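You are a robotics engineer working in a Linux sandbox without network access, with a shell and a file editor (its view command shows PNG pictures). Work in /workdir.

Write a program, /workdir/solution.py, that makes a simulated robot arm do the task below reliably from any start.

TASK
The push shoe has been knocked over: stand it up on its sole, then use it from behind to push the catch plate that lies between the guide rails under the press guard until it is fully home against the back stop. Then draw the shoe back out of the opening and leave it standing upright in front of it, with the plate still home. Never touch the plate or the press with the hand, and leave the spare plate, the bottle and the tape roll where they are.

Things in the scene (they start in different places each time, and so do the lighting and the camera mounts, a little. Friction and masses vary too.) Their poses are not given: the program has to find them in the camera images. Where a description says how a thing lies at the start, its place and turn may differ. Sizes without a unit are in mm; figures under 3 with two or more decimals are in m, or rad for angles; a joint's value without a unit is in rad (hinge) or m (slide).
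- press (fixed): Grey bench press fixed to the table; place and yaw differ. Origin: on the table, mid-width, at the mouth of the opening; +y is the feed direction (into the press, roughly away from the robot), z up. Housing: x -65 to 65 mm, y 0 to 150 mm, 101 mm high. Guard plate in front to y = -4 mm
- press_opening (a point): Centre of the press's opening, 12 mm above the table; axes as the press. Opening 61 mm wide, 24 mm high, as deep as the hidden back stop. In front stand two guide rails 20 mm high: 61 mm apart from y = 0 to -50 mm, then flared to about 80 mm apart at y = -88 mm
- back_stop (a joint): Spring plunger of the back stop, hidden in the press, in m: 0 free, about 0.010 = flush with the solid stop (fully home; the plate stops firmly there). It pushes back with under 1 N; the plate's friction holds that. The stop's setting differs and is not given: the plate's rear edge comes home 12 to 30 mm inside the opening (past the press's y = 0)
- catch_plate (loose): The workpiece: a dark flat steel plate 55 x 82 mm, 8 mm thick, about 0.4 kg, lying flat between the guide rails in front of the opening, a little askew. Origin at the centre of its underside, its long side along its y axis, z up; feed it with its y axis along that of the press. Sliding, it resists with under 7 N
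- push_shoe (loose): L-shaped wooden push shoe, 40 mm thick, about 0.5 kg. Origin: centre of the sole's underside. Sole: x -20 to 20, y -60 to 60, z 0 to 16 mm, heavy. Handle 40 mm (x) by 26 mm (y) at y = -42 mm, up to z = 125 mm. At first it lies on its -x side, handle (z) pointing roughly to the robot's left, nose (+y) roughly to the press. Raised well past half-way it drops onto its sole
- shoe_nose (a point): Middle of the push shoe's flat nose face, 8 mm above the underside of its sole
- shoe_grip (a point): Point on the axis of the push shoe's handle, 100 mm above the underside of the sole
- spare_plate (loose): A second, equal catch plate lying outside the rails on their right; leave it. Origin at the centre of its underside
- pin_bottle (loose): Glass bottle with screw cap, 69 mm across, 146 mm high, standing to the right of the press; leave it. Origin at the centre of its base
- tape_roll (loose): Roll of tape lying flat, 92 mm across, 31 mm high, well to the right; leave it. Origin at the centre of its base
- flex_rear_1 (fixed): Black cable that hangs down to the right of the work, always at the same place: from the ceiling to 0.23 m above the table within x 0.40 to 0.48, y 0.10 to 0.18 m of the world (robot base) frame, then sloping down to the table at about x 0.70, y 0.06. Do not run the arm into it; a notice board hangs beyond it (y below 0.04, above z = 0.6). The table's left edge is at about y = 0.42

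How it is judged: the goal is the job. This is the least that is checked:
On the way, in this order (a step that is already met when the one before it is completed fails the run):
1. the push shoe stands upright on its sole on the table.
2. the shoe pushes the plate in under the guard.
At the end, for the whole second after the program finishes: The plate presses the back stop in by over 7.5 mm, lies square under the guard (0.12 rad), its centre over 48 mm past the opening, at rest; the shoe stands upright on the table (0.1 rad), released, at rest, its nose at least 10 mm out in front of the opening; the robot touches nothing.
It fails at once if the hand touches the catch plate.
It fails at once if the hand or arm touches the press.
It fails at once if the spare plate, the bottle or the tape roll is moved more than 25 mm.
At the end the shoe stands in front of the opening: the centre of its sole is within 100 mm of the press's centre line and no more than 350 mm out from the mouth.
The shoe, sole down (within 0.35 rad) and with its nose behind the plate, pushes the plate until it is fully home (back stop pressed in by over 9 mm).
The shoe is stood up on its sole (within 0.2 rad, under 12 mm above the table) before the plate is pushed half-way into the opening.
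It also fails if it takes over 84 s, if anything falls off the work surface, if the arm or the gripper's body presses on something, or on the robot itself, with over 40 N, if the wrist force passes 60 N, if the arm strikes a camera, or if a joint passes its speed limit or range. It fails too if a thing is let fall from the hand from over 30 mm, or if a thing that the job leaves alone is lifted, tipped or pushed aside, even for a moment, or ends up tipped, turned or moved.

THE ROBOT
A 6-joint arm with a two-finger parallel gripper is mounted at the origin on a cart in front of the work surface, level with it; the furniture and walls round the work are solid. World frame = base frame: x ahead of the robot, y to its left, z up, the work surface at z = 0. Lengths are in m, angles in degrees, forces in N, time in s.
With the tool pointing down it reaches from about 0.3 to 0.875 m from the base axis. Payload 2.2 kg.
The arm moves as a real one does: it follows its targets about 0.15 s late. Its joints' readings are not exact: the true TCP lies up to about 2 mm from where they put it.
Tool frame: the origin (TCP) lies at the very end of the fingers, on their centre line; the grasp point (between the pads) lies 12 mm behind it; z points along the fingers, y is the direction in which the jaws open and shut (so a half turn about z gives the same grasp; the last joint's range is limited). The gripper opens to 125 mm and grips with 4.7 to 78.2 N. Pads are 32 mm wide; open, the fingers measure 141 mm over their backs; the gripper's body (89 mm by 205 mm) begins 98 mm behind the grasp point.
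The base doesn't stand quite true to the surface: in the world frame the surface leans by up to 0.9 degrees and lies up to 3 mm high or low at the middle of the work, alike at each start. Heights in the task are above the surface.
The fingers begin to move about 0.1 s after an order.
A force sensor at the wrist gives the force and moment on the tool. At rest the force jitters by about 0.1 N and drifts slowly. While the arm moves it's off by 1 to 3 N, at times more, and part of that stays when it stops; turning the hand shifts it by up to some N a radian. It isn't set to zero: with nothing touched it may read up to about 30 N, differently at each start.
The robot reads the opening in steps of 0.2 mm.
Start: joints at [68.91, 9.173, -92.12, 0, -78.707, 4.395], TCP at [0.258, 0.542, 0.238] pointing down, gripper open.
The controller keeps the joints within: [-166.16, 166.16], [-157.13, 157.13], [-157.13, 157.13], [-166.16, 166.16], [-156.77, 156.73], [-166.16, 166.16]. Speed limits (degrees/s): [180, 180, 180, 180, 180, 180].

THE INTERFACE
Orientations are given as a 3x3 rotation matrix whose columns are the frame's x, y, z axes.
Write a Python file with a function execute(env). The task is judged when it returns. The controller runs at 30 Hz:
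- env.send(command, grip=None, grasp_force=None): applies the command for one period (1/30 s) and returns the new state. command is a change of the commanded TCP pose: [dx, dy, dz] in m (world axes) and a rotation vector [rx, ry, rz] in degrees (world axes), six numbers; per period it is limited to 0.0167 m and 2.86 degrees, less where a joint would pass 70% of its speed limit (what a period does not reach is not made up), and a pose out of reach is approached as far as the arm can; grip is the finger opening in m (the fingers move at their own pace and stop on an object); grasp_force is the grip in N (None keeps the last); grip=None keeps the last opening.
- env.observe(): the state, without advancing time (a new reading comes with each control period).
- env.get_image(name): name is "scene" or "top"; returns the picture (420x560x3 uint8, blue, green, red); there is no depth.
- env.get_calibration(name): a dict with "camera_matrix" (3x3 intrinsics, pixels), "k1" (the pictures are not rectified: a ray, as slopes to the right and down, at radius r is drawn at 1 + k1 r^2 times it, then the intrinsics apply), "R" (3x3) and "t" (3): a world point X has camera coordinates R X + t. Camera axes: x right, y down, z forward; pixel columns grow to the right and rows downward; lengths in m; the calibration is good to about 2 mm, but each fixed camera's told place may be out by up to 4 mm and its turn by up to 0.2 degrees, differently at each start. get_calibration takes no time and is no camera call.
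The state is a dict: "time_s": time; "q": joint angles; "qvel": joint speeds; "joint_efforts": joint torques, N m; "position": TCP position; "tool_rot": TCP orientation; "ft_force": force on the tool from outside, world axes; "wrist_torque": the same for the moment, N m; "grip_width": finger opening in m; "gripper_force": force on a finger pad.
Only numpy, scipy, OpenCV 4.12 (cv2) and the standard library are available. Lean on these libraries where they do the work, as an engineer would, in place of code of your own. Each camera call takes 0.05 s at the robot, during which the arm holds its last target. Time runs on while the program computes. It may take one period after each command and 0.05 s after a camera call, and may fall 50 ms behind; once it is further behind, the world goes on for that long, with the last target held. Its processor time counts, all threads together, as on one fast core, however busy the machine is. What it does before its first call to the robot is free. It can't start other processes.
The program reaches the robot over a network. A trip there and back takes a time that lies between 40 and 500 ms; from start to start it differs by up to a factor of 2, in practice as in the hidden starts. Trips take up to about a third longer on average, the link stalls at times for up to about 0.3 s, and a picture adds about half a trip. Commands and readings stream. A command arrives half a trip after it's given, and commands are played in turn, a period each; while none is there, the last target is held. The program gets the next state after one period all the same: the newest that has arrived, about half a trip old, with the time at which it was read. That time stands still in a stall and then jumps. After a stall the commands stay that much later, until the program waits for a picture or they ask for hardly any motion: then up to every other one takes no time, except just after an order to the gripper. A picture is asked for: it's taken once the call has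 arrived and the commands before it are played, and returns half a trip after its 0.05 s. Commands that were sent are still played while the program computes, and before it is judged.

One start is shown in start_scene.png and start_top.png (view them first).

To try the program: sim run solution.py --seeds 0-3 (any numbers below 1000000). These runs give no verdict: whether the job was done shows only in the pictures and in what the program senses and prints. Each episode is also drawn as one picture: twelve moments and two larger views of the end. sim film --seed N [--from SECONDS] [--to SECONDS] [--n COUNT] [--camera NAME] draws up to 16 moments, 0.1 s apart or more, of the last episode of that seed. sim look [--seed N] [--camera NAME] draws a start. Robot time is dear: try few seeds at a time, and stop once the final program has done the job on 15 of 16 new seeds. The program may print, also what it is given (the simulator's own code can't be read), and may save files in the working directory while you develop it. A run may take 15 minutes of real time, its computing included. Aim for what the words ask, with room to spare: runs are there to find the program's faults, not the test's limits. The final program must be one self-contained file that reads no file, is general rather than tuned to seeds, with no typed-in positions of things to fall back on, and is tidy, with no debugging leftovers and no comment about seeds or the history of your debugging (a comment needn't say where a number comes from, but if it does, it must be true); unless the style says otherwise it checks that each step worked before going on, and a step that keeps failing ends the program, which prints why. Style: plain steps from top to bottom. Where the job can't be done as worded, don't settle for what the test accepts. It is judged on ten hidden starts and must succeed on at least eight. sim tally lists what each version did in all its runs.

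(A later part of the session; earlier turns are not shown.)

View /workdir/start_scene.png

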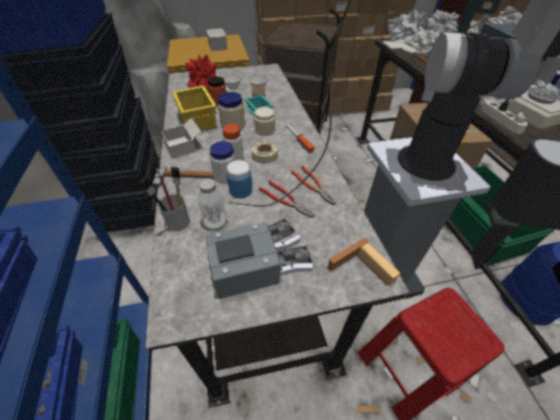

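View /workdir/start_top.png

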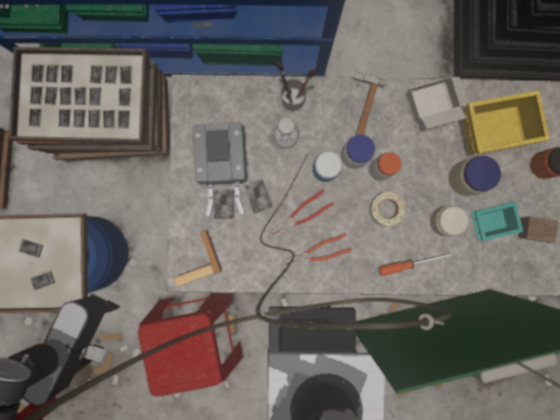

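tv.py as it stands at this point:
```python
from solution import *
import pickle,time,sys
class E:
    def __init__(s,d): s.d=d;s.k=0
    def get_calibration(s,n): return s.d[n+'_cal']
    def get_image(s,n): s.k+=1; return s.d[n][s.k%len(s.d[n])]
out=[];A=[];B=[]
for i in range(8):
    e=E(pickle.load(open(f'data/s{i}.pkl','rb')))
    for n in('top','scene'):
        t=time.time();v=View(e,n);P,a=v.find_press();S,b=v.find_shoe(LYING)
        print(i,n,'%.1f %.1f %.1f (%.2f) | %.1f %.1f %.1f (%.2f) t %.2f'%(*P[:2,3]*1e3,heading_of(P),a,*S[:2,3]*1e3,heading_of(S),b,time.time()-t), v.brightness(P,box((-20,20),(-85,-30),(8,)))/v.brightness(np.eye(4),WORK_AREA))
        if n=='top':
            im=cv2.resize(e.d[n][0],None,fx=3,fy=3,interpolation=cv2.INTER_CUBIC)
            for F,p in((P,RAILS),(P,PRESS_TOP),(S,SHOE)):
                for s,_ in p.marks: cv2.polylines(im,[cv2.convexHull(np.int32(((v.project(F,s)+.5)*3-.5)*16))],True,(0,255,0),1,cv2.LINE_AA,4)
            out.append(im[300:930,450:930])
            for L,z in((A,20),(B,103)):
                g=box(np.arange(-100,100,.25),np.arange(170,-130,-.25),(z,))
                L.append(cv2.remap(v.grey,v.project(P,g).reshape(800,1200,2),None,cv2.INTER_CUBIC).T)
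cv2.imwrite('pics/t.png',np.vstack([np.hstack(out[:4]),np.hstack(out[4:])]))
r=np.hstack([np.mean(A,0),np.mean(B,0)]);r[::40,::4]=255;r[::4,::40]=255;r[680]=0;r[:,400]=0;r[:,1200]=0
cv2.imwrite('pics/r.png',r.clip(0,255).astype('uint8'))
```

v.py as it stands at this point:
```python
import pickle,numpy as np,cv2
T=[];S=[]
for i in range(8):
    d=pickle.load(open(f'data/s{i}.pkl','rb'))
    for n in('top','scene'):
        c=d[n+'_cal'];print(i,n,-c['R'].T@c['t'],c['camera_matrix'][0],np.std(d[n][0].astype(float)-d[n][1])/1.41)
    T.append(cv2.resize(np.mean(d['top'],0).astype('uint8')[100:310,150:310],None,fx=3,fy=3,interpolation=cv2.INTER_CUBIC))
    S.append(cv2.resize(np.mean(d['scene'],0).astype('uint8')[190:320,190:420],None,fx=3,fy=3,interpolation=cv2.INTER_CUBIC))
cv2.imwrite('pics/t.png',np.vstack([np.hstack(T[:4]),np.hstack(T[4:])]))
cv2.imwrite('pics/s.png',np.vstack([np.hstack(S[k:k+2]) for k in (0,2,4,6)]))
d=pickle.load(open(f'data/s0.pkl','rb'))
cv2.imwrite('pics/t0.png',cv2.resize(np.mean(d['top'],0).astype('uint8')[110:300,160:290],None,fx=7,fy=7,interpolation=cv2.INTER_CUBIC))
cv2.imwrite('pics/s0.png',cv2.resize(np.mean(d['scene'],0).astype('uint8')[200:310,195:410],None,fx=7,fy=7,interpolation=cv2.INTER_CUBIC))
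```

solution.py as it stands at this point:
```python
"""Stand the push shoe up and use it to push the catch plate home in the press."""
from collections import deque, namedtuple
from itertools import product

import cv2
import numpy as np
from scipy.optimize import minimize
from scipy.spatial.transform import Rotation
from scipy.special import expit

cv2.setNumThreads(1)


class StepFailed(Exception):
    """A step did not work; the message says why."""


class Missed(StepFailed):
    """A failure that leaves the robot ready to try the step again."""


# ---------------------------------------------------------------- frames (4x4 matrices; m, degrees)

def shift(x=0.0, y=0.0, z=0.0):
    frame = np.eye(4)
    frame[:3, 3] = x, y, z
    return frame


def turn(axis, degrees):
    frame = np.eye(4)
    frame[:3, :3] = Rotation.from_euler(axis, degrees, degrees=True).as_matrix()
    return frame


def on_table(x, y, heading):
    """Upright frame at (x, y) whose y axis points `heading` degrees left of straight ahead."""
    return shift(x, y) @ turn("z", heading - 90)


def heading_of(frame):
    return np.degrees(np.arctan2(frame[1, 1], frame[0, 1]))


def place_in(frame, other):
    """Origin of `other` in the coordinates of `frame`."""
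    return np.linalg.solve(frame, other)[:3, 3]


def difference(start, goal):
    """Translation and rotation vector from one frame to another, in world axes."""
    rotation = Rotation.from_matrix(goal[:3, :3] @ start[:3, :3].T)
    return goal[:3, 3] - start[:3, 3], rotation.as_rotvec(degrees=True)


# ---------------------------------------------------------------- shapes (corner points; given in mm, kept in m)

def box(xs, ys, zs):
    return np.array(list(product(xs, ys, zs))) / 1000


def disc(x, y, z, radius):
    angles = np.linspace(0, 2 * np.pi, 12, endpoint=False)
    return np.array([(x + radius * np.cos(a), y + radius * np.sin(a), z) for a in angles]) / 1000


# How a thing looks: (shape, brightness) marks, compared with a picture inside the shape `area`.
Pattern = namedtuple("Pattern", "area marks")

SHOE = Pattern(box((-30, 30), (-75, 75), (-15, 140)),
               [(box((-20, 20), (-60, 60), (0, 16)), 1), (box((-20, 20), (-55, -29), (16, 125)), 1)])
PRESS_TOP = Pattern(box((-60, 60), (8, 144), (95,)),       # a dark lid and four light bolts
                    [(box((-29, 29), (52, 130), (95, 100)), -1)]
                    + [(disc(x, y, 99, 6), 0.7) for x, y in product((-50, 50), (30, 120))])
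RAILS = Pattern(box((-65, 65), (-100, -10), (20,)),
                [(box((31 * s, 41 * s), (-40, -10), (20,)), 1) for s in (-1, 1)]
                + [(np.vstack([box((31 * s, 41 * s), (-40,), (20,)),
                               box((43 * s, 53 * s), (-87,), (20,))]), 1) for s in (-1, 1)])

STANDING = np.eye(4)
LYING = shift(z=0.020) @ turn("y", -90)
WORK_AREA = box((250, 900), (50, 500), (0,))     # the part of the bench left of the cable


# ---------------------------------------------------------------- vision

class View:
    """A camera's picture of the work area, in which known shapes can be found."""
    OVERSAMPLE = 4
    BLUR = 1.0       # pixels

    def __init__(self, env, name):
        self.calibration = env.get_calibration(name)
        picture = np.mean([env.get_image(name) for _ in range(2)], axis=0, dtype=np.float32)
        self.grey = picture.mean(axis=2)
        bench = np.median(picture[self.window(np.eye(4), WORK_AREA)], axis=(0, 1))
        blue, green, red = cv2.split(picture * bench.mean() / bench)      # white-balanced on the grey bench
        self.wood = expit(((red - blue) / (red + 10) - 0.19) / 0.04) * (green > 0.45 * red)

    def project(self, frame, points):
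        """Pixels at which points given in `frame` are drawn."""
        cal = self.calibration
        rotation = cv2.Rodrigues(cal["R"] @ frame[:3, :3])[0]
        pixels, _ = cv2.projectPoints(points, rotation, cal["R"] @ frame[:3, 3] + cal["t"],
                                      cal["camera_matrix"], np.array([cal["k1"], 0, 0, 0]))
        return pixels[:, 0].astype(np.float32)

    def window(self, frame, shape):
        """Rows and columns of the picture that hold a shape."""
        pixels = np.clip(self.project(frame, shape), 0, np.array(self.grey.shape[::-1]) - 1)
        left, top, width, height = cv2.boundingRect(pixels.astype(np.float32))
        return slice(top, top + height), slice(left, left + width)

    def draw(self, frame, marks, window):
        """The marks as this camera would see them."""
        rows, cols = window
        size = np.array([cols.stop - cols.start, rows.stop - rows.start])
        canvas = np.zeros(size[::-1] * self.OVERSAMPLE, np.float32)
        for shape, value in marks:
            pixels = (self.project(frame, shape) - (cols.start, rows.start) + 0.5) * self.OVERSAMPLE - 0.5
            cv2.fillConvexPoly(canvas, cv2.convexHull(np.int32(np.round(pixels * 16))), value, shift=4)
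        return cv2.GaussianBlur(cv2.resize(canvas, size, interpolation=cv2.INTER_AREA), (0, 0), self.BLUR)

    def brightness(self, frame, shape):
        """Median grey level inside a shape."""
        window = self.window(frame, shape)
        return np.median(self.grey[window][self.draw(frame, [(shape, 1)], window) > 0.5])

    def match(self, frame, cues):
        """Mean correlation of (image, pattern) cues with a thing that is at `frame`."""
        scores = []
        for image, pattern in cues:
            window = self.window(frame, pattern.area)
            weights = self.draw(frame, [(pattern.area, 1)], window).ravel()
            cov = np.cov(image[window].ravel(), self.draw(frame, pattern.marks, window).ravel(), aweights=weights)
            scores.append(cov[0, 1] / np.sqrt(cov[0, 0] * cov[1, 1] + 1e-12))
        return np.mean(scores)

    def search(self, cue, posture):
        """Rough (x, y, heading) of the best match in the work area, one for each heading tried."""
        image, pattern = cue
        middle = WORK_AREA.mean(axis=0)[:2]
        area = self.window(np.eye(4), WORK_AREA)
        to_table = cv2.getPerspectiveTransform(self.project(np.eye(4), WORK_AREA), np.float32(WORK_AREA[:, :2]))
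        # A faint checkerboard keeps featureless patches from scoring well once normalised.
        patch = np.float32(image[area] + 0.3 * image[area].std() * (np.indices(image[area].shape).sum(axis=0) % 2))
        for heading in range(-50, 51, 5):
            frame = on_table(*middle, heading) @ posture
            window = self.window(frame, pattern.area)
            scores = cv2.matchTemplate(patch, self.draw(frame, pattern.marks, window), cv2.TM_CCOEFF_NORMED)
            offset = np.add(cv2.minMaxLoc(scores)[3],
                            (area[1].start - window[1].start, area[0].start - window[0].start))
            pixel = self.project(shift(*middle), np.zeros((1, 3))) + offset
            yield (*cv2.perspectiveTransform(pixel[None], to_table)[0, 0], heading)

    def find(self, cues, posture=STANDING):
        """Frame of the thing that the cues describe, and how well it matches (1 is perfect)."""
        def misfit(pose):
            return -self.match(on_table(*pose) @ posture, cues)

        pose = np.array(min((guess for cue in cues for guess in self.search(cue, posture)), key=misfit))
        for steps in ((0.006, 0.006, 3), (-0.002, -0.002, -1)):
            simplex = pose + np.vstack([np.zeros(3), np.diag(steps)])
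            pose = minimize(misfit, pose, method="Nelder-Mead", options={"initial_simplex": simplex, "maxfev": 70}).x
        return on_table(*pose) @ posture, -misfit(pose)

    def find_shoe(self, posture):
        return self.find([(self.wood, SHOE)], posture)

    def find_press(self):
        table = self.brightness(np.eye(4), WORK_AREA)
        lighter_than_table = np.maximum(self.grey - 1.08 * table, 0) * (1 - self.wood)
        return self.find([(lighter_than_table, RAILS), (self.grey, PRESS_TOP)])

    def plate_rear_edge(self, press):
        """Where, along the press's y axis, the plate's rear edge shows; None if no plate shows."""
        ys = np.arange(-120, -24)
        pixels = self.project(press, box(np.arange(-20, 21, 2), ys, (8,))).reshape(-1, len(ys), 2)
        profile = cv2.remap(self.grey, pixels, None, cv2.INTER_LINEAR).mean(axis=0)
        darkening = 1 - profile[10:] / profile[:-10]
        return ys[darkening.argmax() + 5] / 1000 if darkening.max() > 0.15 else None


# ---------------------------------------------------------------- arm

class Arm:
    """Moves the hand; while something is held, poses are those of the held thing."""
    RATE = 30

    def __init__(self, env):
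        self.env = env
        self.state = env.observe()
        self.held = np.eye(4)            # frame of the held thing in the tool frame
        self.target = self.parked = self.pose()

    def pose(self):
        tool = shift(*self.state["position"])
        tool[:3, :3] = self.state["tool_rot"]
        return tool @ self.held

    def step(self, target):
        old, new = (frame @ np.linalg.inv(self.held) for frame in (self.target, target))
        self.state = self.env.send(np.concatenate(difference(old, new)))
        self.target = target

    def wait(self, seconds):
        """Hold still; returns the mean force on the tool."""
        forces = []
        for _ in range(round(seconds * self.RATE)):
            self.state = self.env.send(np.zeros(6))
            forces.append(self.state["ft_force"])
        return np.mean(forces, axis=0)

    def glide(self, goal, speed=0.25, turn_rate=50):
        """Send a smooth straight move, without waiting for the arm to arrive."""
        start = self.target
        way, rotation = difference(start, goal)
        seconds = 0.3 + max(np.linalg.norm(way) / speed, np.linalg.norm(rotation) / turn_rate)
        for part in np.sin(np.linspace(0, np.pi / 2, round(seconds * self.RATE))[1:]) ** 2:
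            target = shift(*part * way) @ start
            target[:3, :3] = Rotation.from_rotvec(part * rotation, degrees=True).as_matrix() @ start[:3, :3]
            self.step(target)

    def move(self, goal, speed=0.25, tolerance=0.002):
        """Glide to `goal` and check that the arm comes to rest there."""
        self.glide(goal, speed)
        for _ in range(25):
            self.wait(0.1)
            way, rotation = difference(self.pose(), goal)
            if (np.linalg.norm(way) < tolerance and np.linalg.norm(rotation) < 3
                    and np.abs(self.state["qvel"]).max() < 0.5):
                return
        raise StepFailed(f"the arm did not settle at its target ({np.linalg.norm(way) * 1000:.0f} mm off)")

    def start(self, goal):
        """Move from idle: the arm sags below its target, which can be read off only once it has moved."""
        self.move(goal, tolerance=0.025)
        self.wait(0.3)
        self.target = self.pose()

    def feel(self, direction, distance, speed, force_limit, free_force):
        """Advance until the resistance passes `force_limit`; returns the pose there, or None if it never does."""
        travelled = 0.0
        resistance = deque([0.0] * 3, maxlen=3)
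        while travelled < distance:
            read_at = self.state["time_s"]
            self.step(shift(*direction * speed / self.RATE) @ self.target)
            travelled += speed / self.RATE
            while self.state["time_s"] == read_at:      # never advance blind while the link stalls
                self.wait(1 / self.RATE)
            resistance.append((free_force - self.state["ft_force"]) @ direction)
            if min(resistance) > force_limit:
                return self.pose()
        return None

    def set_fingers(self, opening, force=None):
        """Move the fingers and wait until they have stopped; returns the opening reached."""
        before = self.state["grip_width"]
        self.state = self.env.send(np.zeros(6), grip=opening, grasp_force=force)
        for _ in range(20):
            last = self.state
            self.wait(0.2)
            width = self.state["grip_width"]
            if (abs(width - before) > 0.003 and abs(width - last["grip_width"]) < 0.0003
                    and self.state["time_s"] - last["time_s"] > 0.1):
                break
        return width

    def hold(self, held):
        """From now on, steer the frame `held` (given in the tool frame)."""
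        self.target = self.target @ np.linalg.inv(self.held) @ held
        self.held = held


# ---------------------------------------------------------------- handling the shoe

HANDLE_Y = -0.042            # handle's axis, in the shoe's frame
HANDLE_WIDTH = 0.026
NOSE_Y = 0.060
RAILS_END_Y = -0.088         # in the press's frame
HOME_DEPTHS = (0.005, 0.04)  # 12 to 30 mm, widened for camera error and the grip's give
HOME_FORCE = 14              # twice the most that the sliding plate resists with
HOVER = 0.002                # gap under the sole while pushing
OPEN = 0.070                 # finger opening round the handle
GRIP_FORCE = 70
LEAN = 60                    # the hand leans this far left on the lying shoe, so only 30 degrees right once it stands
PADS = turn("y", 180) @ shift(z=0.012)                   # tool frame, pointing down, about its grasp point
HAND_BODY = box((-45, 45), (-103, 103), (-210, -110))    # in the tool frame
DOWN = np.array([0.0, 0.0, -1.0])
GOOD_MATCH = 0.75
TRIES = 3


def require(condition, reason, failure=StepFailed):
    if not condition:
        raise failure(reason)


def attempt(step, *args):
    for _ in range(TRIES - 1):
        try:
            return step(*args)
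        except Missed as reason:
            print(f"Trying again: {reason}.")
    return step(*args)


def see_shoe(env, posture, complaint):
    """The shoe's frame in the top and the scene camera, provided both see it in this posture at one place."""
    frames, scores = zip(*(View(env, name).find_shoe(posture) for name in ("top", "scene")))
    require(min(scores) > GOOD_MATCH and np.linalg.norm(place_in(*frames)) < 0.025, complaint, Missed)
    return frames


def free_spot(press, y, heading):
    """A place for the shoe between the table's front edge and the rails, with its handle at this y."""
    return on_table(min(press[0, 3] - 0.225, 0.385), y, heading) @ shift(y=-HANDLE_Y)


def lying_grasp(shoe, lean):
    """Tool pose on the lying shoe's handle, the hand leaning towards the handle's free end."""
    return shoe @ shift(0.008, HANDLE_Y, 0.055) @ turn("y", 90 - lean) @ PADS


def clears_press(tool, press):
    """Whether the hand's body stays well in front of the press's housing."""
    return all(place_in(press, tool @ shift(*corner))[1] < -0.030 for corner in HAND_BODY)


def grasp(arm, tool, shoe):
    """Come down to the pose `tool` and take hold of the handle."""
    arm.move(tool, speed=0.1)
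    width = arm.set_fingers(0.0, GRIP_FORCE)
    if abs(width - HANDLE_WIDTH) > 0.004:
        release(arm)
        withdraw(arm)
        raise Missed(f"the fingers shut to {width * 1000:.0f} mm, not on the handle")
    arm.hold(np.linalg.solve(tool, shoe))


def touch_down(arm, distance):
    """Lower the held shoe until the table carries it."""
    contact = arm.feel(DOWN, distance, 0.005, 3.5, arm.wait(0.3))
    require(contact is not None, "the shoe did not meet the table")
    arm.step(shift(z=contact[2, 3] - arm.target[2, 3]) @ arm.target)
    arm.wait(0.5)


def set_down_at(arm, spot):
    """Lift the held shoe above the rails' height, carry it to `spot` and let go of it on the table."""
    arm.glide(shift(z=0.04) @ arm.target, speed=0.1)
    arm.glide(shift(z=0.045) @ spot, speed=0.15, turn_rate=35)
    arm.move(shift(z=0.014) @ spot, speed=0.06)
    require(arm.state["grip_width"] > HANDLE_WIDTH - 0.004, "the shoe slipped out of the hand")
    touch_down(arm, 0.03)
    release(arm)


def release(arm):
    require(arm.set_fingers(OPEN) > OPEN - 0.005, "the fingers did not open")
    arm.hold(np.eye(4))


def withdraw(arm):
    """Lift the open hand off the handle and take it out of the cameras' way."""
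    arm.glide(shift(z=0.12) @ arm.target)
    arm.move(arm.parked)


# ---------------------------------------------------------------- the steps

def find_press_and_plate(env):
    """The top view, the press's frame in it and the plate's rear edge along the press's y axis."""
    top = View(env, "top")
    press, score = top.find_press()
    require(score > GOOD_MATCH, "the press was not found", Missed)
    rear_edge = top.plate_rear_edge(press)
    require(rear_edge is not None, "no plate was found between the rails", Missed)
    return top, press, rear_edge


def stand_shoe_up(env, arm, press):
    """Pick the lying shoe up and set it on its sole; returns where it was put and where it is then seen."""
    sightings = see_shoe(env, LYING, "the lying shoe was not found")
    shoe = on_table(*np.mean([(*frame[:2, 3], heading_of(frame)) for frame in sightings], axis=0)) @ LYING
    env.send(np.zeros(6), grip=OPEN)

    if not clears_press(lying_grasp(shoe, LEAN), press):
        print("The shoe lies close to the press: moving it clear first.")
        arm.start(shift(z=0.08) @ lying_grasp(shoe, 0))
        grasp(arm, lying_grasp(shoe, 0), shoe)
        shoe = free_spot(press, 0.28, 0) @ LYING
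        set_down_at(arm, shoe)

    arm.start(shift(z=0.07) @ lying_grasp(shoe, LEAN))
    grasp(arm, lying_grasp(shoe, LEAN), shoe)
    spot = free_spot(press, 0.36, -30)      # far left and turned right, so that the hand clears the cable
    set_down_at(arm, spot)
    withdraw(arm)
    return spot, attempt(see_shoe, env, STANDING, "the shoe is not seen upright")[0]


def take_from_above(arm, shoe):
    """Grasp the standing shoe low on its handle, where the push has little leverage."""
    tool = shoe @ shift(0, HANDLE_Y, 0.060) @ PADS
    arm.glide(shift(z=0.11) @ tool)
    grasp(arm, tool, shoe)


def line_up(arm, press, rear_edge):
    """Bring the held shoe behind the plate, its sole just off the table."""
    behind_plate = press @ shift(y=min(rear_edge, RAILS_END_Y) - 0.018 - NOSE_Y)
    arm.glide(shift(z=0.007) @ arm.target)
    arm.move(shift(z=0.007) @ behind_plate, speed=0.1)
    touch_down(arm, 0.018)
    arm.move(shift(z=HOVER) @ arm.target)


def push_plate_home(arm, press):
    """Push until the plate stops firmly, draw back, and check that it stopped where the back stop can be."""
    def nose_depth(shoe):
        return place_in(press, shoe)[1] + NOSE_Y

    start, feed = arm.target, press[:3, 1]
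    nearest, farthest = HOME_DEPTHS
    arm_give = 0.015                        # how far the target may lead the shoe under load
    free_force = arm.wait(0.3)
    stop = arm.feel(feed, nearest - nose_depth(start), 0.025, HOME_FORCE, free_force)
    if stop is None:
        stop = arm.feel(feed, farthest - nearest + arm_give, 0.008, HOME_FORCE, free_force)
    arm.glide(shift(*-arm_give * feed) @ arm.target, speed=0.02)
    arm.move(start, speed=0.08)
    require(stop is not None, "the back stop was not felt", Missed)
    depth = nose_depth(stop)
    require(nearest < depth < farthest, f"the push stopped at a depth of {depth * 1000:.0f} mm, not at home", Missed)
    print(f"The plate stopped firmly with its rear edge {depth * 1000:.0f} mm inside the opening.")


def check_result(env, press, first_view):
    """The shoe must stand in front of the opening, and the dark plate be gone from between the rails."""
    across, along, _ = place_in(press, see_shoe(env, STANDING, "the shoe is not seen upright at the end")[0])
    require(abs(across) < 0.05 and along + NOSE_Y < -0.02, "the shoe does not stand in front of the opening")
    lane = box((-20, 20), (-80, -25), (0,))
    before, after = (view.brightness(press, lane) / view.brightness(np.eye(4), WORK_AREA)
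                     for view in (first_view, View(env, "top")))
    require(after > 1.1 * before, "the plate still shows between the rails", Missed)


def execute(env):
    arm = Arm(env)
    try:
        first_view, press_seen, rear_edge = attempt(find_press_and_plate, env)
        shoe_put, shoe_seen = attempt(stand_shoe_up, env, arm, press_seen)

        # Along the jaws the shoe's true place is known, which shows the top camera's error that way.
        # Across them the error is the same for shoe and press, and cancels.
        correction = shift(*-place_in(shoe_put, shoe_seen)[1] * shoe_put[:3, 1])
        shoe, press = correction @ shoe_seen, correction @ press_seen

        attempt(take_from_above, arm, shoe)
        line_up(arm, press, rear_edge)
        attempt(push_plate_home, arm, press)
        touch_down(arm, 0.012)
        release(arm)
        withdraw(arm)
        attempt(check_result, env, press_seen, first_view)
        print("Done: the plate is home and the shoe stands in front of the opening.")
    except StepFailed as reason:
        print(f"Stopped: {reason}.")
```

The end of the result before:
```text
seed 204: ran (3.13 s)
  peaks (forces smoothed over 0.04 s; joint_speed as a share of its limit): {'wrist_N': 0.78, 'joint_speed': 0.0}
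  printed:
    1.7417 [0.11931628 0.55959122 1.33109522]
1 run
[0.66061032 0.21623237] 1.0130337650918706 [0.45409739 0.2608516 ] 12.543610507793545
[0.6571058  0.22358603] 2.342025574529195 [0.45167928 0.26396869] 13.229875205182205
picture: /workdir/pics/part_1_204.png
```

```bash
cd /workdir; for i in 204 $(seq 300 369); do sim look --seed $i --camera top; done | tail -2; python3 -c "
import cv2,glob
print([(f,cv2.imread(f).shape) for f in glob.glob('pics/look*204*')])"
```

```text
picture: /workdir/pics/look_72.png
picture: /workdir/pics/look_73.png
[]
```

```bash
cd /workdir; ls -tr pics | grep look | tr '\n' ' '; python3 -c "
import cv2
print(cv2.imread('pics/look_3.png').shape)"
```

View /workdir/pics/look_3.png

```text
look_1.png look_3.png look_4.png look_5.png look_6.png look_7.png look_8.png look_9.png look_10.png look_11.png look_12.png look_13.png look_14.png look_15.png look_16.png look_17.png look_18.png look_19.png look_20.png look_21.png look_22.png look_23.png look_24.png look_25.png look_26.png look_27.png look_28.png look_29.png look_30.png look_31.png look_32.png look_33.png look_34.png look_35.png look_36.png look_37.png look_38.png look_39.png look_40.png look_41.png look_42.png look_43.png look_44.png look_45.png look_46.png look_47.png look_48.png look_49.png look_50.png look_51.png look_52.png look_53.png look_54.png look_55.png look_56.png look_57.png look_58.png look_59.png look_60.png look_61.png look_62.png look_63.png look_64.png look_65.png look_66.png look_67.png look_68.png look_69.png look_70.png look_71.png look_72.png look_73.png (420, 560, 3)
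```

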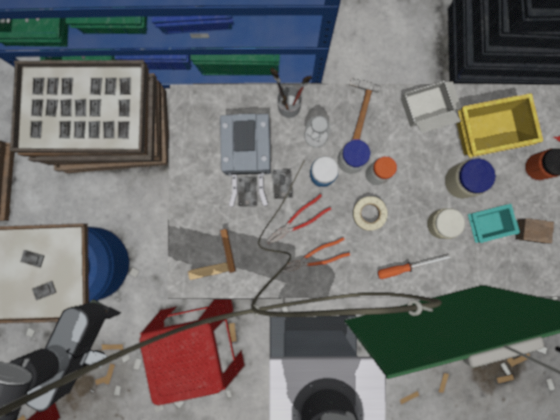

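```bash
cd /workdir; cat > sv.py <<'E'
exec(open('tv.py').read().split('out=[]')[0])
np.set_printoptions(suppress=True,linewidth=200,precision=3)
cal=pickle.load(open('data/s204.pkl','rb'))['top_cal']
sift=cv2.SIFT_create(contrastThreshold=.008);m=np.zeros((420,560),'uint8');m[85:290,175:]=255
k0,d0=sift.detectAndCompute(cv2.imread('pics/look_3.png',0),m);R=[]
for j in range(3,74):
    im=cv2.imread(f'pics/look_{j}.png');k,d=sift.detectAndCompute(cv2.cvtColor(im,6),m)
    M=[a for a,b in cv2.BFMatcher().knnMatch(d,d0,k=2) if a.distance<.8*b.distance]
    H,_=cv2.findHomography(np.float32([k[a.queryIdx].pt for a in M]),np.float32([k0[a.trainIdx].pt for a in M]),cv2.RANSAC,1.5)
    v=View(E({'top':[cv2.warpPerspective(im,H,(560,420),flags=cv2.INTER_CUBIC)],'top_cal':cal}),'top')
    P,a=v.find_press();S,b=v.find_shoe(LYING);h=heading_of(P)
    R.append([296+j if j>3 else 204,*P[:2,3],h,a,P[1,3]-(P[0,3]-.46)*np.tan(np.radians(h)),v.plate_rear_edge(P) or 0,*S[:2,3],heading_of(S),b,*lying_grasp(S,0)[:2,3],clears_press(lying_grasp(S,60),P)])
R=np.array(R);np.save('data/survey.npy',R);print(R[np.argsort(R[:,5])]);print(R.min(0),R.max(0),sep='\n')
# cable from the two cameras of one start
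d=pickle.load(open('data/s2.pkl','rb'));t,s=View(E(d),'top'),View(E(d),'scene')
tp=np.array([(330,170),(300,235),(265,315),(225,375),(185,435),(172,480),(185,505),(230,515),(280,522),(298,540)])/4+(220,120)-.375
sp=(np.array([(1080,853),(1200,860),(1240,850),(1300,805),(1380,725),(1420,670),(1445,600),(1453,480),(1452,300),(1475,170),(1500,100),(1535,0)])-(960,0))/4+(200,0)-.375
sp=np.vstack([np.linspace(a,b,50) for a,b in zip(sp,sp[1:])]);c=t.calibration;C=-c['R'].T@c['t'];out=[]
for p in tp:
    r=c['R'].T@np.r_[cv2.undistortPoints(p[None,None],c['camera_matrix'],np.array([c['k1'],0,0,0]))[0,0],1]
    X=C+np.linspace(.7,1.4,700)[:,None]*r;D=np.linalg.norm(s.project(np.eye(4),X)[:,None]-sp,axis=2).min(1);print(X[D.argmin()],D.min());out.append(X[D.argmin()])
np.save('data/cable.npy',out)
E
python3 sv.py
```

```text
[[333.      0.678   0.209   8.475   0.906   0.176  -0.089   0.475   0.29  -10.591   0.962   0.444   0.352   1.   ]
 [302.      0.669   0.207   5.359   0.822   0.188  -0.087   0.481   0.247 -11.749   0.944   0.451   0.309   1.   ]
 [307.      0.635   0.231  10.721   0.927   0.198  -0.093   0.473   0.317  20.99    0.972   0.414   0.353   1.   ]
 [357.      0.636   0.234  11.341   0.937   0.199  -0.094   0.514   0.309  10.707   0.973   0.462   0.355   1.   ]
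 [204.      0.661   0.216   0.999   0.929   0.213  -0.087   0.454   0.261  12.497   0.975   0.401   0.306   1.   ]
 [369.      0.62    0.247   7.837   0.927   0.225  -0.09    0.43    0.259  -3.296   0.967   0.391   0.316   1.   ]
 [347.      0.642   0.251   8.158   0.898   0.225  -0.09    0.458   0.214  -0.716   0.978   0.417   0.27    1.   ]
 [324.      0.634   0.237   2.238   0.855   0.23   -0.087   0.446   0.216  -7.44    0.966   0.411   0.276   1.   ]
 [363.      0.659   0.252   4.125   0.935   0.237  -0.089   0.463   0.274 -21.88    0.964   0.444   0.341   0.   ]
 [314.      0.65    0.256   5.197   0.902   0.238  -0.088   0.46    0.276 -14.377   0.957   0.433   0.34    1.   ]
 [305.      0.647   0.257   5.485   0.91    0.239  -0.096   0.445   0.287  -1.542   0.953   0.404   0.343   1.   ]
 [336.      0.657   0.236  -1.689   0.914   0.242  -0.094   0.423   0.189   9.353   0.965   0.373   0.237   1.   ]
 [351.      0.63    0.239  -2.83    0.878   0.247  -0.095   0.442   0.292  17.234   0.961   0.386   0.332   1.   ]
 [359.      0.584   0.276  10.723   0.787   0.252  -0.088   0.4     0.237  -5.15    0.963   0.363   0.295   1.   ]
 [340.      0.641   0.259   1.922   0.906   0.253  -0.09    0.452   0.22  -28.177   0.964   0.441   0.289   0.   ]
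 [346.      0.628   0.251  -0.765   0.94    0.253  -0.087   0.417   0.257   8.236   0.956   0.367   0.305   1.   ]
 [356.      0.615   0.276   7.594   0.851   0.255  -0.09    0.418   0.241 -33.829   0.975   0.414   0.31    0.   ]
 [329.      0.647   0.252  -1.043   0.933   0.255  -0.097   0.46    0.248 -18.707   0.968   0.438   0.314   1.   ]
 [354.      0.625   0.292  11.362   0.91    0.259  -0.087   0.427   0.203  14.754   0.97    0.372   0.246   1.   ]
 [316.      0.643   0.279   4.989   0.85    0.263  -0.094   0.458   0.297   8.946   0.973   0.408   0.345   1.   ]
 [337.      0.636   0.281   3.907   0.884   0.269  -0.087   0.462   0.21    0.734   0.966   0.419   0.264   1.   ]
 [309.      0.613   0.288   6.083   0.93    0.271  -0.086   0.399   0.218 -22.097   0.968   0.381   0.285   1.   ]
 [342.      0.62    0.286   5.26    0.878   0.271  -0.095   0.456   0.297  -4.798   0.966   0.419   0.355   1.   ]
 [368.      0.613   0.286   5.206   0.865   0.272  -0.089   0.428   0.215   6.353   0.968   0.38    0.265   1.   ]
 [349.      0.633   0.273   0.236   0.916   0.272  -0.095   0.447   0.328  32.497   0.971   0.382   0.352   1.   ]
 [306.      0.638   0.28    1.801   0.922   0.274  -0.092   0.406   0.229   4.6     0.965   0.36    0.281   1.   ]
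 [366.      0.622   0.284   2.652   0.877   0.276  -0.094   0.44    0.256  25.649   0.973   0.378   0.288   1.   ]
 [315.      0.636   0.301   7.888   0.912   0.276  -0.092   0.456   0.285  14.098   0.962   0.402   0.328   1.   ]
 [345.      0.616   0.277  -0.39    0.828   0.278  -0.095   0.436   0.257   8.261   0.969   0.387   0.305   1.   ]
 [355.      0.607   0.29    3.739   0.914   0.28   -0.089   0.401   0.271  -2.721   0.95    0.362   0.328   1.   ]
 [362.      0.601   0.292   3.926   0.919   0.282  -0.09    0.421   0.209 -12.765   0.974   0.392   0.272   1.   ]
 [311.      0.616   0.305   8.348   0.884   0.282  -0.092   0.458   0.281  -5.019   0.979   0.421   0.34    1.   ]
 [325.      0.594   0.297   6.336   0.879   0.282  -0.093   0.418   0.238  -2.845   0.978   0.379   0.295   1.   ]
 [352.      0.619   0.305   6.654   0.911   0.286  -0.095   0.472   0.217 -22.116   0.971   0.453   0.283   0.   ]
 [331.      0.622   0.294   1.609   0.909   0.29   -0.094   0.433   0.283   0.786   0.971   0.39    0.337   1.   ]
 [313.      0.632   0.3     3.389   0.903   0.29   -0.097   0.42    0.302  -4.783   0.964   0.383   0.36    1.   ]
 [308.      0.632   0.304   4.62    0.888   0.291  -0.088   0.449   0.285 -14.049   0.973   0.422   0.349   1.   ]
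 [350.      0.628   0.298   2.456   0.873   0.291  -0.091   0.447   0.228 -23.97    0.961   0.431   0.295   0.   ]
 [300.      0.634   0.294   0.954   0.879   0.291  -0.092   0.438   0.317  19.399   0.97    0.38    0.355   1.   ]
 [335.      0.62    0.3     2.419   0.662   0.294  -0.101   0.439   0.302  24.312   0.966   0.378   0.335   1.   ]
 [303.      0.618   0.297   1.149   0.897   0.294  -0.094   0.449   0.214   6.554   0.974   0.401   0.264   1.   ]
 [361.      0.619   0.297   0.56    0.873   0.296  -0.092   0.409   0.216 -11.366   0.954   0.379   0.278   1.   ]
 [367.      0.624   0.298   0.652   0.83    0.296  -0.095   0.467   0.202 -11.595   0.971   0.436   0.265   1.   ]
 [321.      0.63    0.297  -0.008   0.921   0.297  -0.093   0.439   0.297  17.881   0.97    0.382   0.336   1.   ]
 [332.      0.615   0.314   6.368   0.891   0.297  -0.091   0.4     0.227  -0.03    0.973   0.358   0.283   1.   ]
 [323.      0.596   0.32    9.39    0.911   0.297  -0.093   0.452   0.211 -14.894   0.974   0.425   0.275   0.   ]
 [360.      0.624   0.31    3.69    0.777   0.299  -0.094   0.42    0.278  10.547   0.961   0.369   0.325   1.   ]
 [312.      0.629   0.294  -2.33    0.927   0.301  -0.087   0.418   0.259  -9.417   0.963   0.385   0.32    1.   ]
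 [365.      0.618   0.306   1.774   0.845   0.301  -0.09    0.445   0.197  -0.502   0.961   0.404   0.252   1.   ]
 [317.      0.603   0.324   8.395   0.886   0.303  -0.087   0.462   0.195   7.095   0.975   0.414   0.245   1.   ]
 [344.      0.608   0.31    2.431   0.906   0.304  -0.087   0.394   0.188   0.048   0.926   0.352   0.243   1.   ]
 [328.      0.619   0.324   7.313   0.933   0.304  -0.091   0.446   0.246   7.006   0.978   0.398   0.295   1.   ]
 [343.      0.594   0.302  -1.234   0.839   0.305  -0.097   0.412   0.216 -16.775   0.97    0.387   0.281   1.   ]
 [338.      0.617   0.321   5.614   0.902   0.305  -0.088   0.445   0.239   0.537   0.981   0.403   0.293   1.   ]
 [334.      0.573   0.311   2.215   0.877   0.307  -0.095   0.396   0.218 -14.12    0.979   0.368   0.281   1.   ]
 [304.      0.618   0.324   6.282   0.877   0.307  -0.094   0.432   0.221  14.903   0.977   0.378   0.263   1.   ]
 [310.      0.622   0.329   7.188   0.93    0.309  -0.092   0.436   0.291 -10.36    0.975   0.405   0.353   1.   ]
 [339.      0.585   0.33    9.536   0.811   0.309  -0.092   0.451   0.216 -11.389   0.956   0.421   0.278   0.   ]
 [301.      0.536   0.326   9.798   0.748   0.313  -0.097   0.404   0.203  -0.145   0.986   0.362   0.258   1.   ]
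 [330.      0.618   0.32    1.573   0.928   0.315  -0.096   0.442   0.196  13.352   0.979   0.389   0.24    1.   ]
 [327.      0.605   0.314  -0.725   0.931   0.316  -0.094   0.448   0.21  -15.811   0.967   0.423   0.274   1.   ]
 [320.      0.592   0.336   6.58    0.905   0.32   -0.092   0.414   0.217 -12.85    0.967   0.385   0.28    1.   ]
 [318.      0.628   0.319  -0.439   0.818   0.321  -0.094   0.481   0.219 -23.801   0.952   0.464   0.286   0.   ]
 [341.      0.608   0.331   3.37    0.904   0.323  -0.09    0.437   0.256  -9.285   0.965   0.404   0.317   1.   ]
 [364.      0.597   0.326  -0.084   0.917   0.326  -0.092   0.442   0.305  -0.081   0.976   0.4     0.36    1.   ]
 [348.      0.624   0.322  -1.811   0.906   0.327  -0.085   0.412   0.27    3.77    0.97    0.366   0.322   1.   ]
 [358.      0.61    0.344   6.315   0.74    0.328  -0.09    0.391   0.206 -13.596   0.97    0.363   0.269   1.   ]
 [322.      0.606   0.343  -1.326   0.878   0.346  -0.095   0.443   0.227  14.515   0.954   0.389   0.27    1.   ]
 [326.      0.57    0.345  -0.77    0.916   0.346  -0.087   0.407   0.216 -11.266   0.971   0.377   0.278   1.   ]
 [319.      0.588   0.356   1.083   0.896   0.354  -0.088   0.412   0.254 -11.538   0.965   0.382   0.316   1.   ]
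 [353.      0.595   0.355  -0.011   0.941   0.355  -0.094   0.419   0.229 -24.762   0.979   0.404   0.296   0.   ]]
[204.      0.536   0.207  -2.83    0.662   0.176  -0.101   0.391   0.188 -33.829   0.926   0.352   0.237   0.   ]
[369.      0.678   0.356  11.362   0.941   0.355  -0.085   0.514   0.328  32.497   0.986   0.464   0.36    1.   ]
[0.688 0.068 0.001] 2.9224641814376713
[0.641 0.091 0.01 ] 0.11590536772908
[0.585 0.117 0.024] 0.04368025088997998
[0.542 0.144 0.082] 0.04030011206033708
[0.503 0.168 0.158] 0.18881931394099302
[0.476 0.174 0.21 ] 0.04702423047949144
[0.469 0.154 0.48 ] 0.13448281018271538
[0.463 0.134 0.44 ] 0.05152369324771033
[0.447 0.111 0.158] 0.07836603237015688
[0.449 0.102 0.424] 0.05001976454240576
```

```bash
cd /workdir; cat > sv2.py <<'E'
exec(open('tv.py').read().split('out=[]')[0])
cal=pickle.load(open('data/s204.pkl','rb'))['top_cal'];out=[]
for sd in (335,358,301,360,359,339,333,302):
    raw=cv2.imread(f'pics/look_{sd-296}.png');v=View(E({'top':[raw],'top_cal':cal}),'top');P,a=v.find_press()
    im=cv2.resize(raw,None,fx=3,fy=3,interpolation=cv2.INTER_CUBIC)
    L=np.maximum(v.grey-1.08*v.brightness(np.eye(4),WORK_AREA),0)
    print(sd,P[:2,3].round(3),round(a,2),round(v.match(P,[(L,RAILS)]),2),round(v.match(P,[(v.grey,PRESS_TOP)]),2))
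    for p in(RAILS,PRESS_TOP):
        for s,_ in p.marks: cv2.polylines(im,[cv2.convexHull(np.int32(((v.project(P,s)+.5)*3-.5)*16))],True,(0,255,0),1,cv2.LINE_AA,4)
    out.append(im[300:930,450:930])
cv2.imwrite('pics/t.png',np.vstack([np.hstack(out[:4]),np.hstack(out[4:])]))
E
python3 sv2.py
```

View /workdir/pics/t.png

```text
335 [0.634 0.28 ] 0.67 0.44 0.89
358 [0.603 0.333] 0.74 0.52 0.96
301 [0.541 0.303] 0.74 0.56 0.93
360 [0.606 0.289] 0.77 0.6 0.94
359 [0.584 0.293] 0.79 0.84 0.73
339 [0.582 0.331] 0.81 0.69 0.94
333 [0.667 0.195] 0.9 0.86 0.94
302 [0.683 0.202] 0.82 0.68 0.96
```

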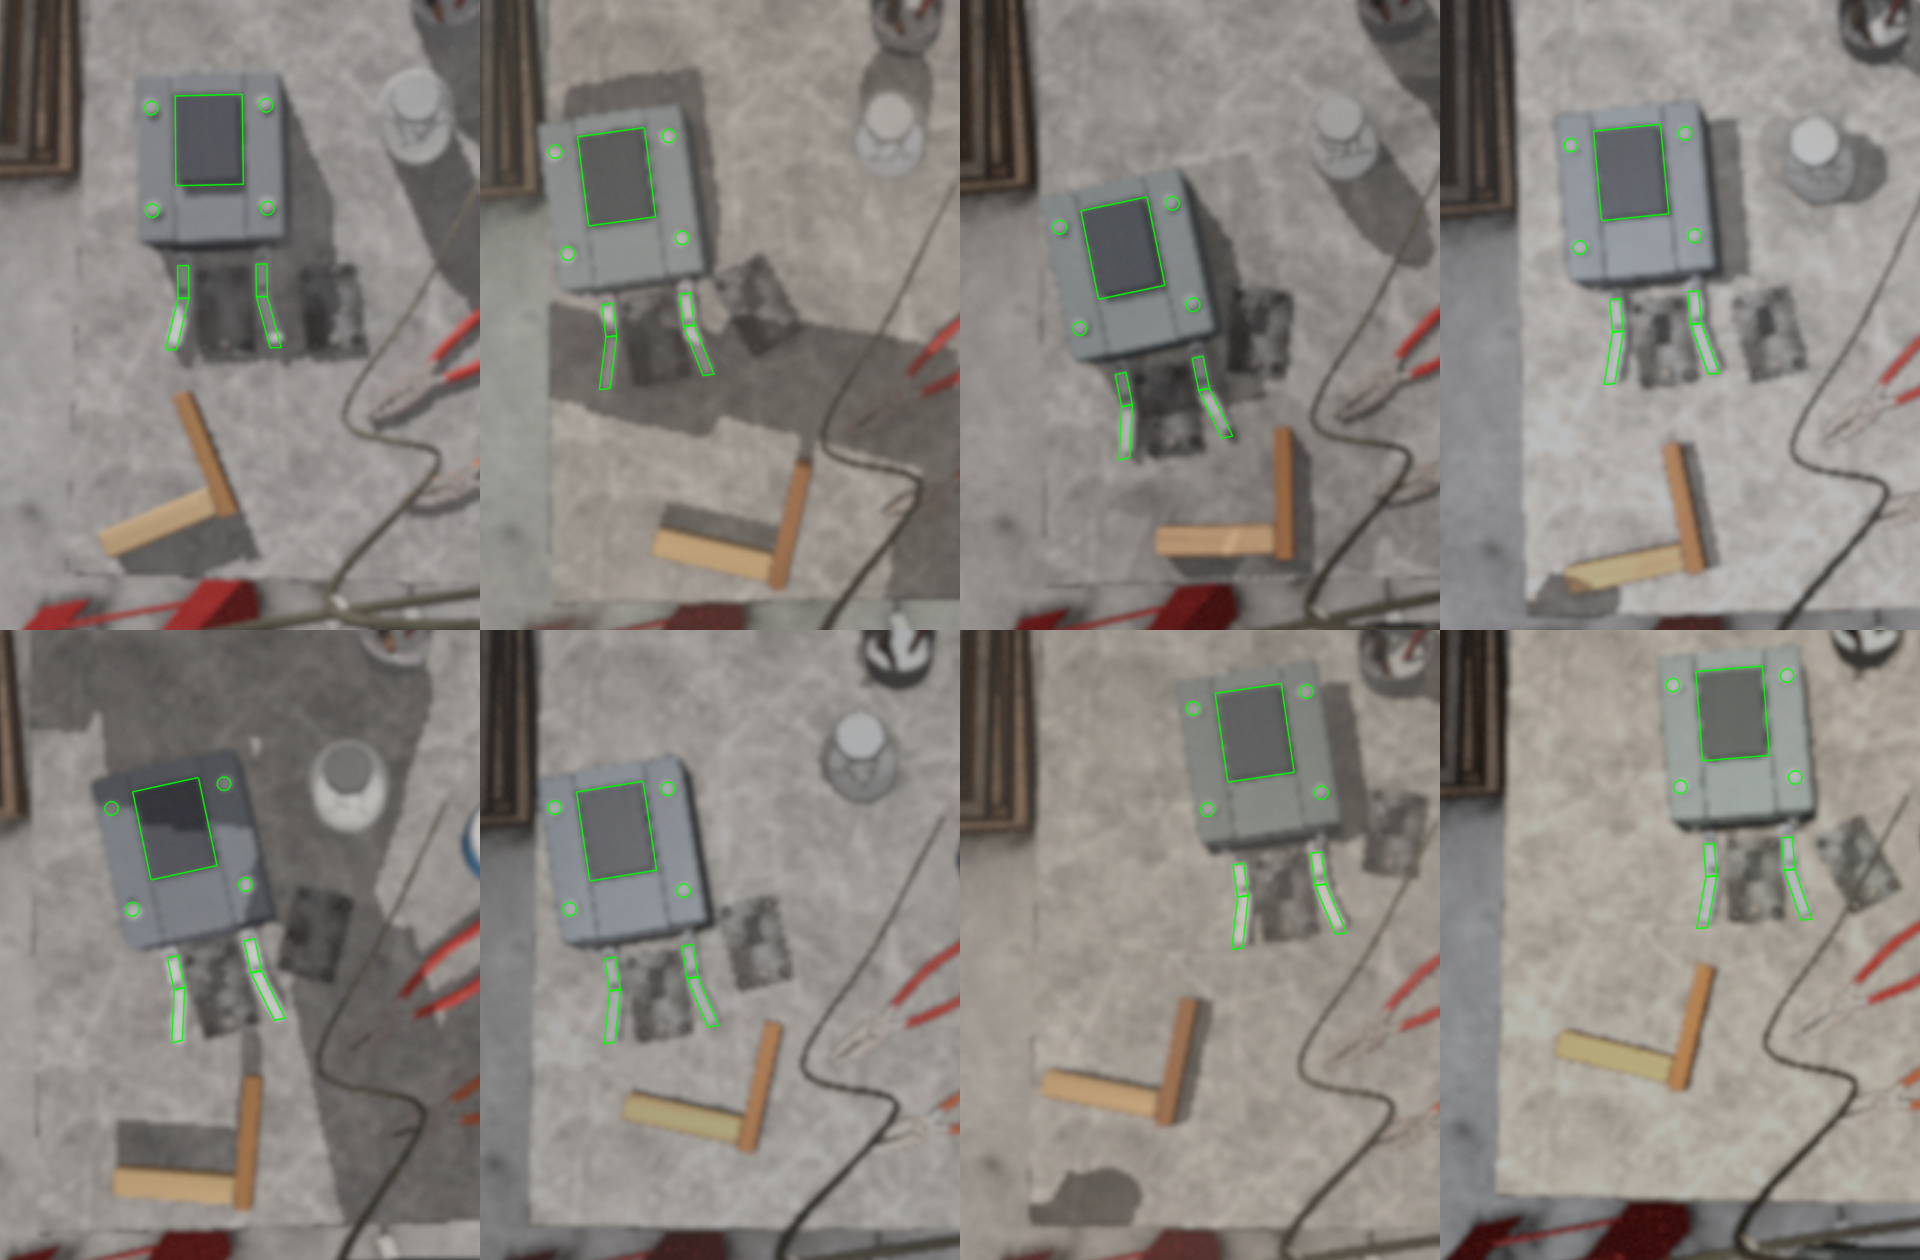

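```bash
cd /workdir; python3 - <<'E'
s=open('solution.py').read()
def rep(a,b):
    global s
    assert s.count(a)==1,a
    s=s.replace(a,b)
rep('''        table = self.brightness(np.eye(4), WORK_AREA)
        lighter_than_table = np.maximum(self.grey - 1.08 * table, 0) * (1 - self.wood)
        return self.find([(lighter_than_table, RAILS), (self.grey, PRESS_TOP)])
''','''        # On a log scale the narrow light rails stand out as well in a shadow as outside it.
        ridges = cv2.morphologyEx(np.log(self.grey + 10), cv2.MORPH_TOPHAT, np.ones((9, 9), np.uint8))
        return self.find([(ridges, RAILS), (self.grey, PRESS_TOP)])
''')
rep("GOOD_MATCH = 0.75","SHOE_MATCH, PRESS_MATCH = 0.75, 0.55     # least correlations that count as found")
rep("min(scores) > GOOD_MATCH","min(scores) > SHOE_MATCH");rep("score > GOOD_MATCH","score > PRESS_MATCH")
rep('PADS = turn','PUSH_LEAN = 35               # the hand leans this far left while pushing, to pass the cable\nPADS = turn')
rep("min(press[0, 3] - 0.225, 0.385)","np.clip(press[0, 3] - 0.225, 0.33, 0.385)")
rep("free_spot(press, 0.36, -30)","free_spot(press, 0.37, -38)")
rep('''    arm.glide(shift(z=0.12) @ arm.target)
''','''    leans_left = arm.target[1, 2] < 0       # then its own axis leads away from the cable
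    arm.glide(arm.target @ shift(z=-0.13) if leans_left else shift(z=0.12) @ arm.target)
''')
rep('''    tool = shoe @ shift(0, HANDLE_Y, 0.060) @ PADS
    arm.glide(shift(z=0.11) @ tool)''','''    tool = shoe @ shift(0, HANDLE_Y, 0.075) @ turn("y", -PUSH_LEAN) @ PADS
    arm.glide(tool @ shift(z=-0.13))''')
rep("Grasp the standing shoe low on its handle, where the push has little leverage.","Grasp the standing shoe by the middle of its handle, so that the hand's body passes above the press.")
rep('''    arm.glide(shift(*-arm_give * feed) @ arm.target, speed=0.02)
    arm.move(start, speed=0.08)
    require(stop is not None, "the back stop was not felt", Missed)
    depth = nose_depth(stop)
    require(nearest < depth < farthest, f"the push stopped at a depth of {depth * 1000:.0f} mm, not at home", Missed)
    print(f"The plate stopped firmly with its rear edge {depth * 1000:.0f} mm inside the opening.")
''','''    depth = nose_depth(arm.pose())
    arm.glide(arm.target @ shift(y=-arm_give), speed=0.02)
    if stop is None or not nearest < depth < farthest:
        arm.move(start, speed=0.08)
        raise Missed(f"the push ended at a depth of {depth * 1000:.0f} mm without meeting the back stop")
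    print(f"The plate stopped firmly with its rear edge {depth * 1000:.0f} mm inside the opening.")
    arm.move(arm.target @ shift(y=RAILS_END_Y - nose_depth(arm.target)), speed=0.08)
''')
rep("Push until the plate stops firmly, draw back, and check that it stopped where the back stop can be.","Push until the plate stops firmly, check that it stopped where the back stop can be, and draw back.")
rep("(-80, -25), (0,))","(-65, -20), (0,))")
open('solution.py','w').write(s)
E
python3 tv.py | grep top; cp data/survey.npy data/survey0.npy; python3 sv.py >/dev/null; python3 -c "
import numpy as np
np.set_printoptions(suppress=True,linewidth=200,precision=4)
a=np.load('data/survey0.npy');b=np.load('data/survey.npy');print((b-a)[:,1:7].mean(0),abs(b-a)[:,1:7].max(0),np.sort(b[:,4])[:8],b[:,6].max())"
```

```text
0 top 595.3 298.6 -2.5 (0.80) | 393.5 241.2 -17.8 (0.97) t 0.27 0.7041176
1 top 632.2 307.8 10.9 (0.76) | 462.6 208.6 -17.5 (0.98) t 0.26 0.69827586
2 top 620.4 296.2 -2.0 (0.74) | 413.1 291.8 4.4 (0.97) t 0.25 0.6834086
3 top 610.3 288.2 5.8 (0.77) | 435.2 318.6 22.7 (0.96) t 0.26 0.7763006
4 top 595.5 293.1 5.3 (0.66) | 412.0 277.8 12.6 (0.96) t 0.26 0.71560127
5 top 582.9 317.2 6.4 (0.69) | 442.7 210.2 -7.7 (0.96) t 0.26 0.736612
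6 top 626.2 295.8 3.2 (0.69) | 416.9 245.0 -11.9 (0.96) t 0.27 0.7572115
7 top 628.2 325.2 1.0 (0.76) | 486.8 203.3 -22.1 (0.97) t 0.25 0.69104666
[-0.0029 -0.0002 -0.1053 -0.1227  0.0002  0.002 ] [0.1575 0.0076 5.4806 0.3251 0.0121 0.087 ] [0.4973 0.5948 0.6375 0.6464 0.6582 0.6619 0.6776 0.7088] 0.0
```

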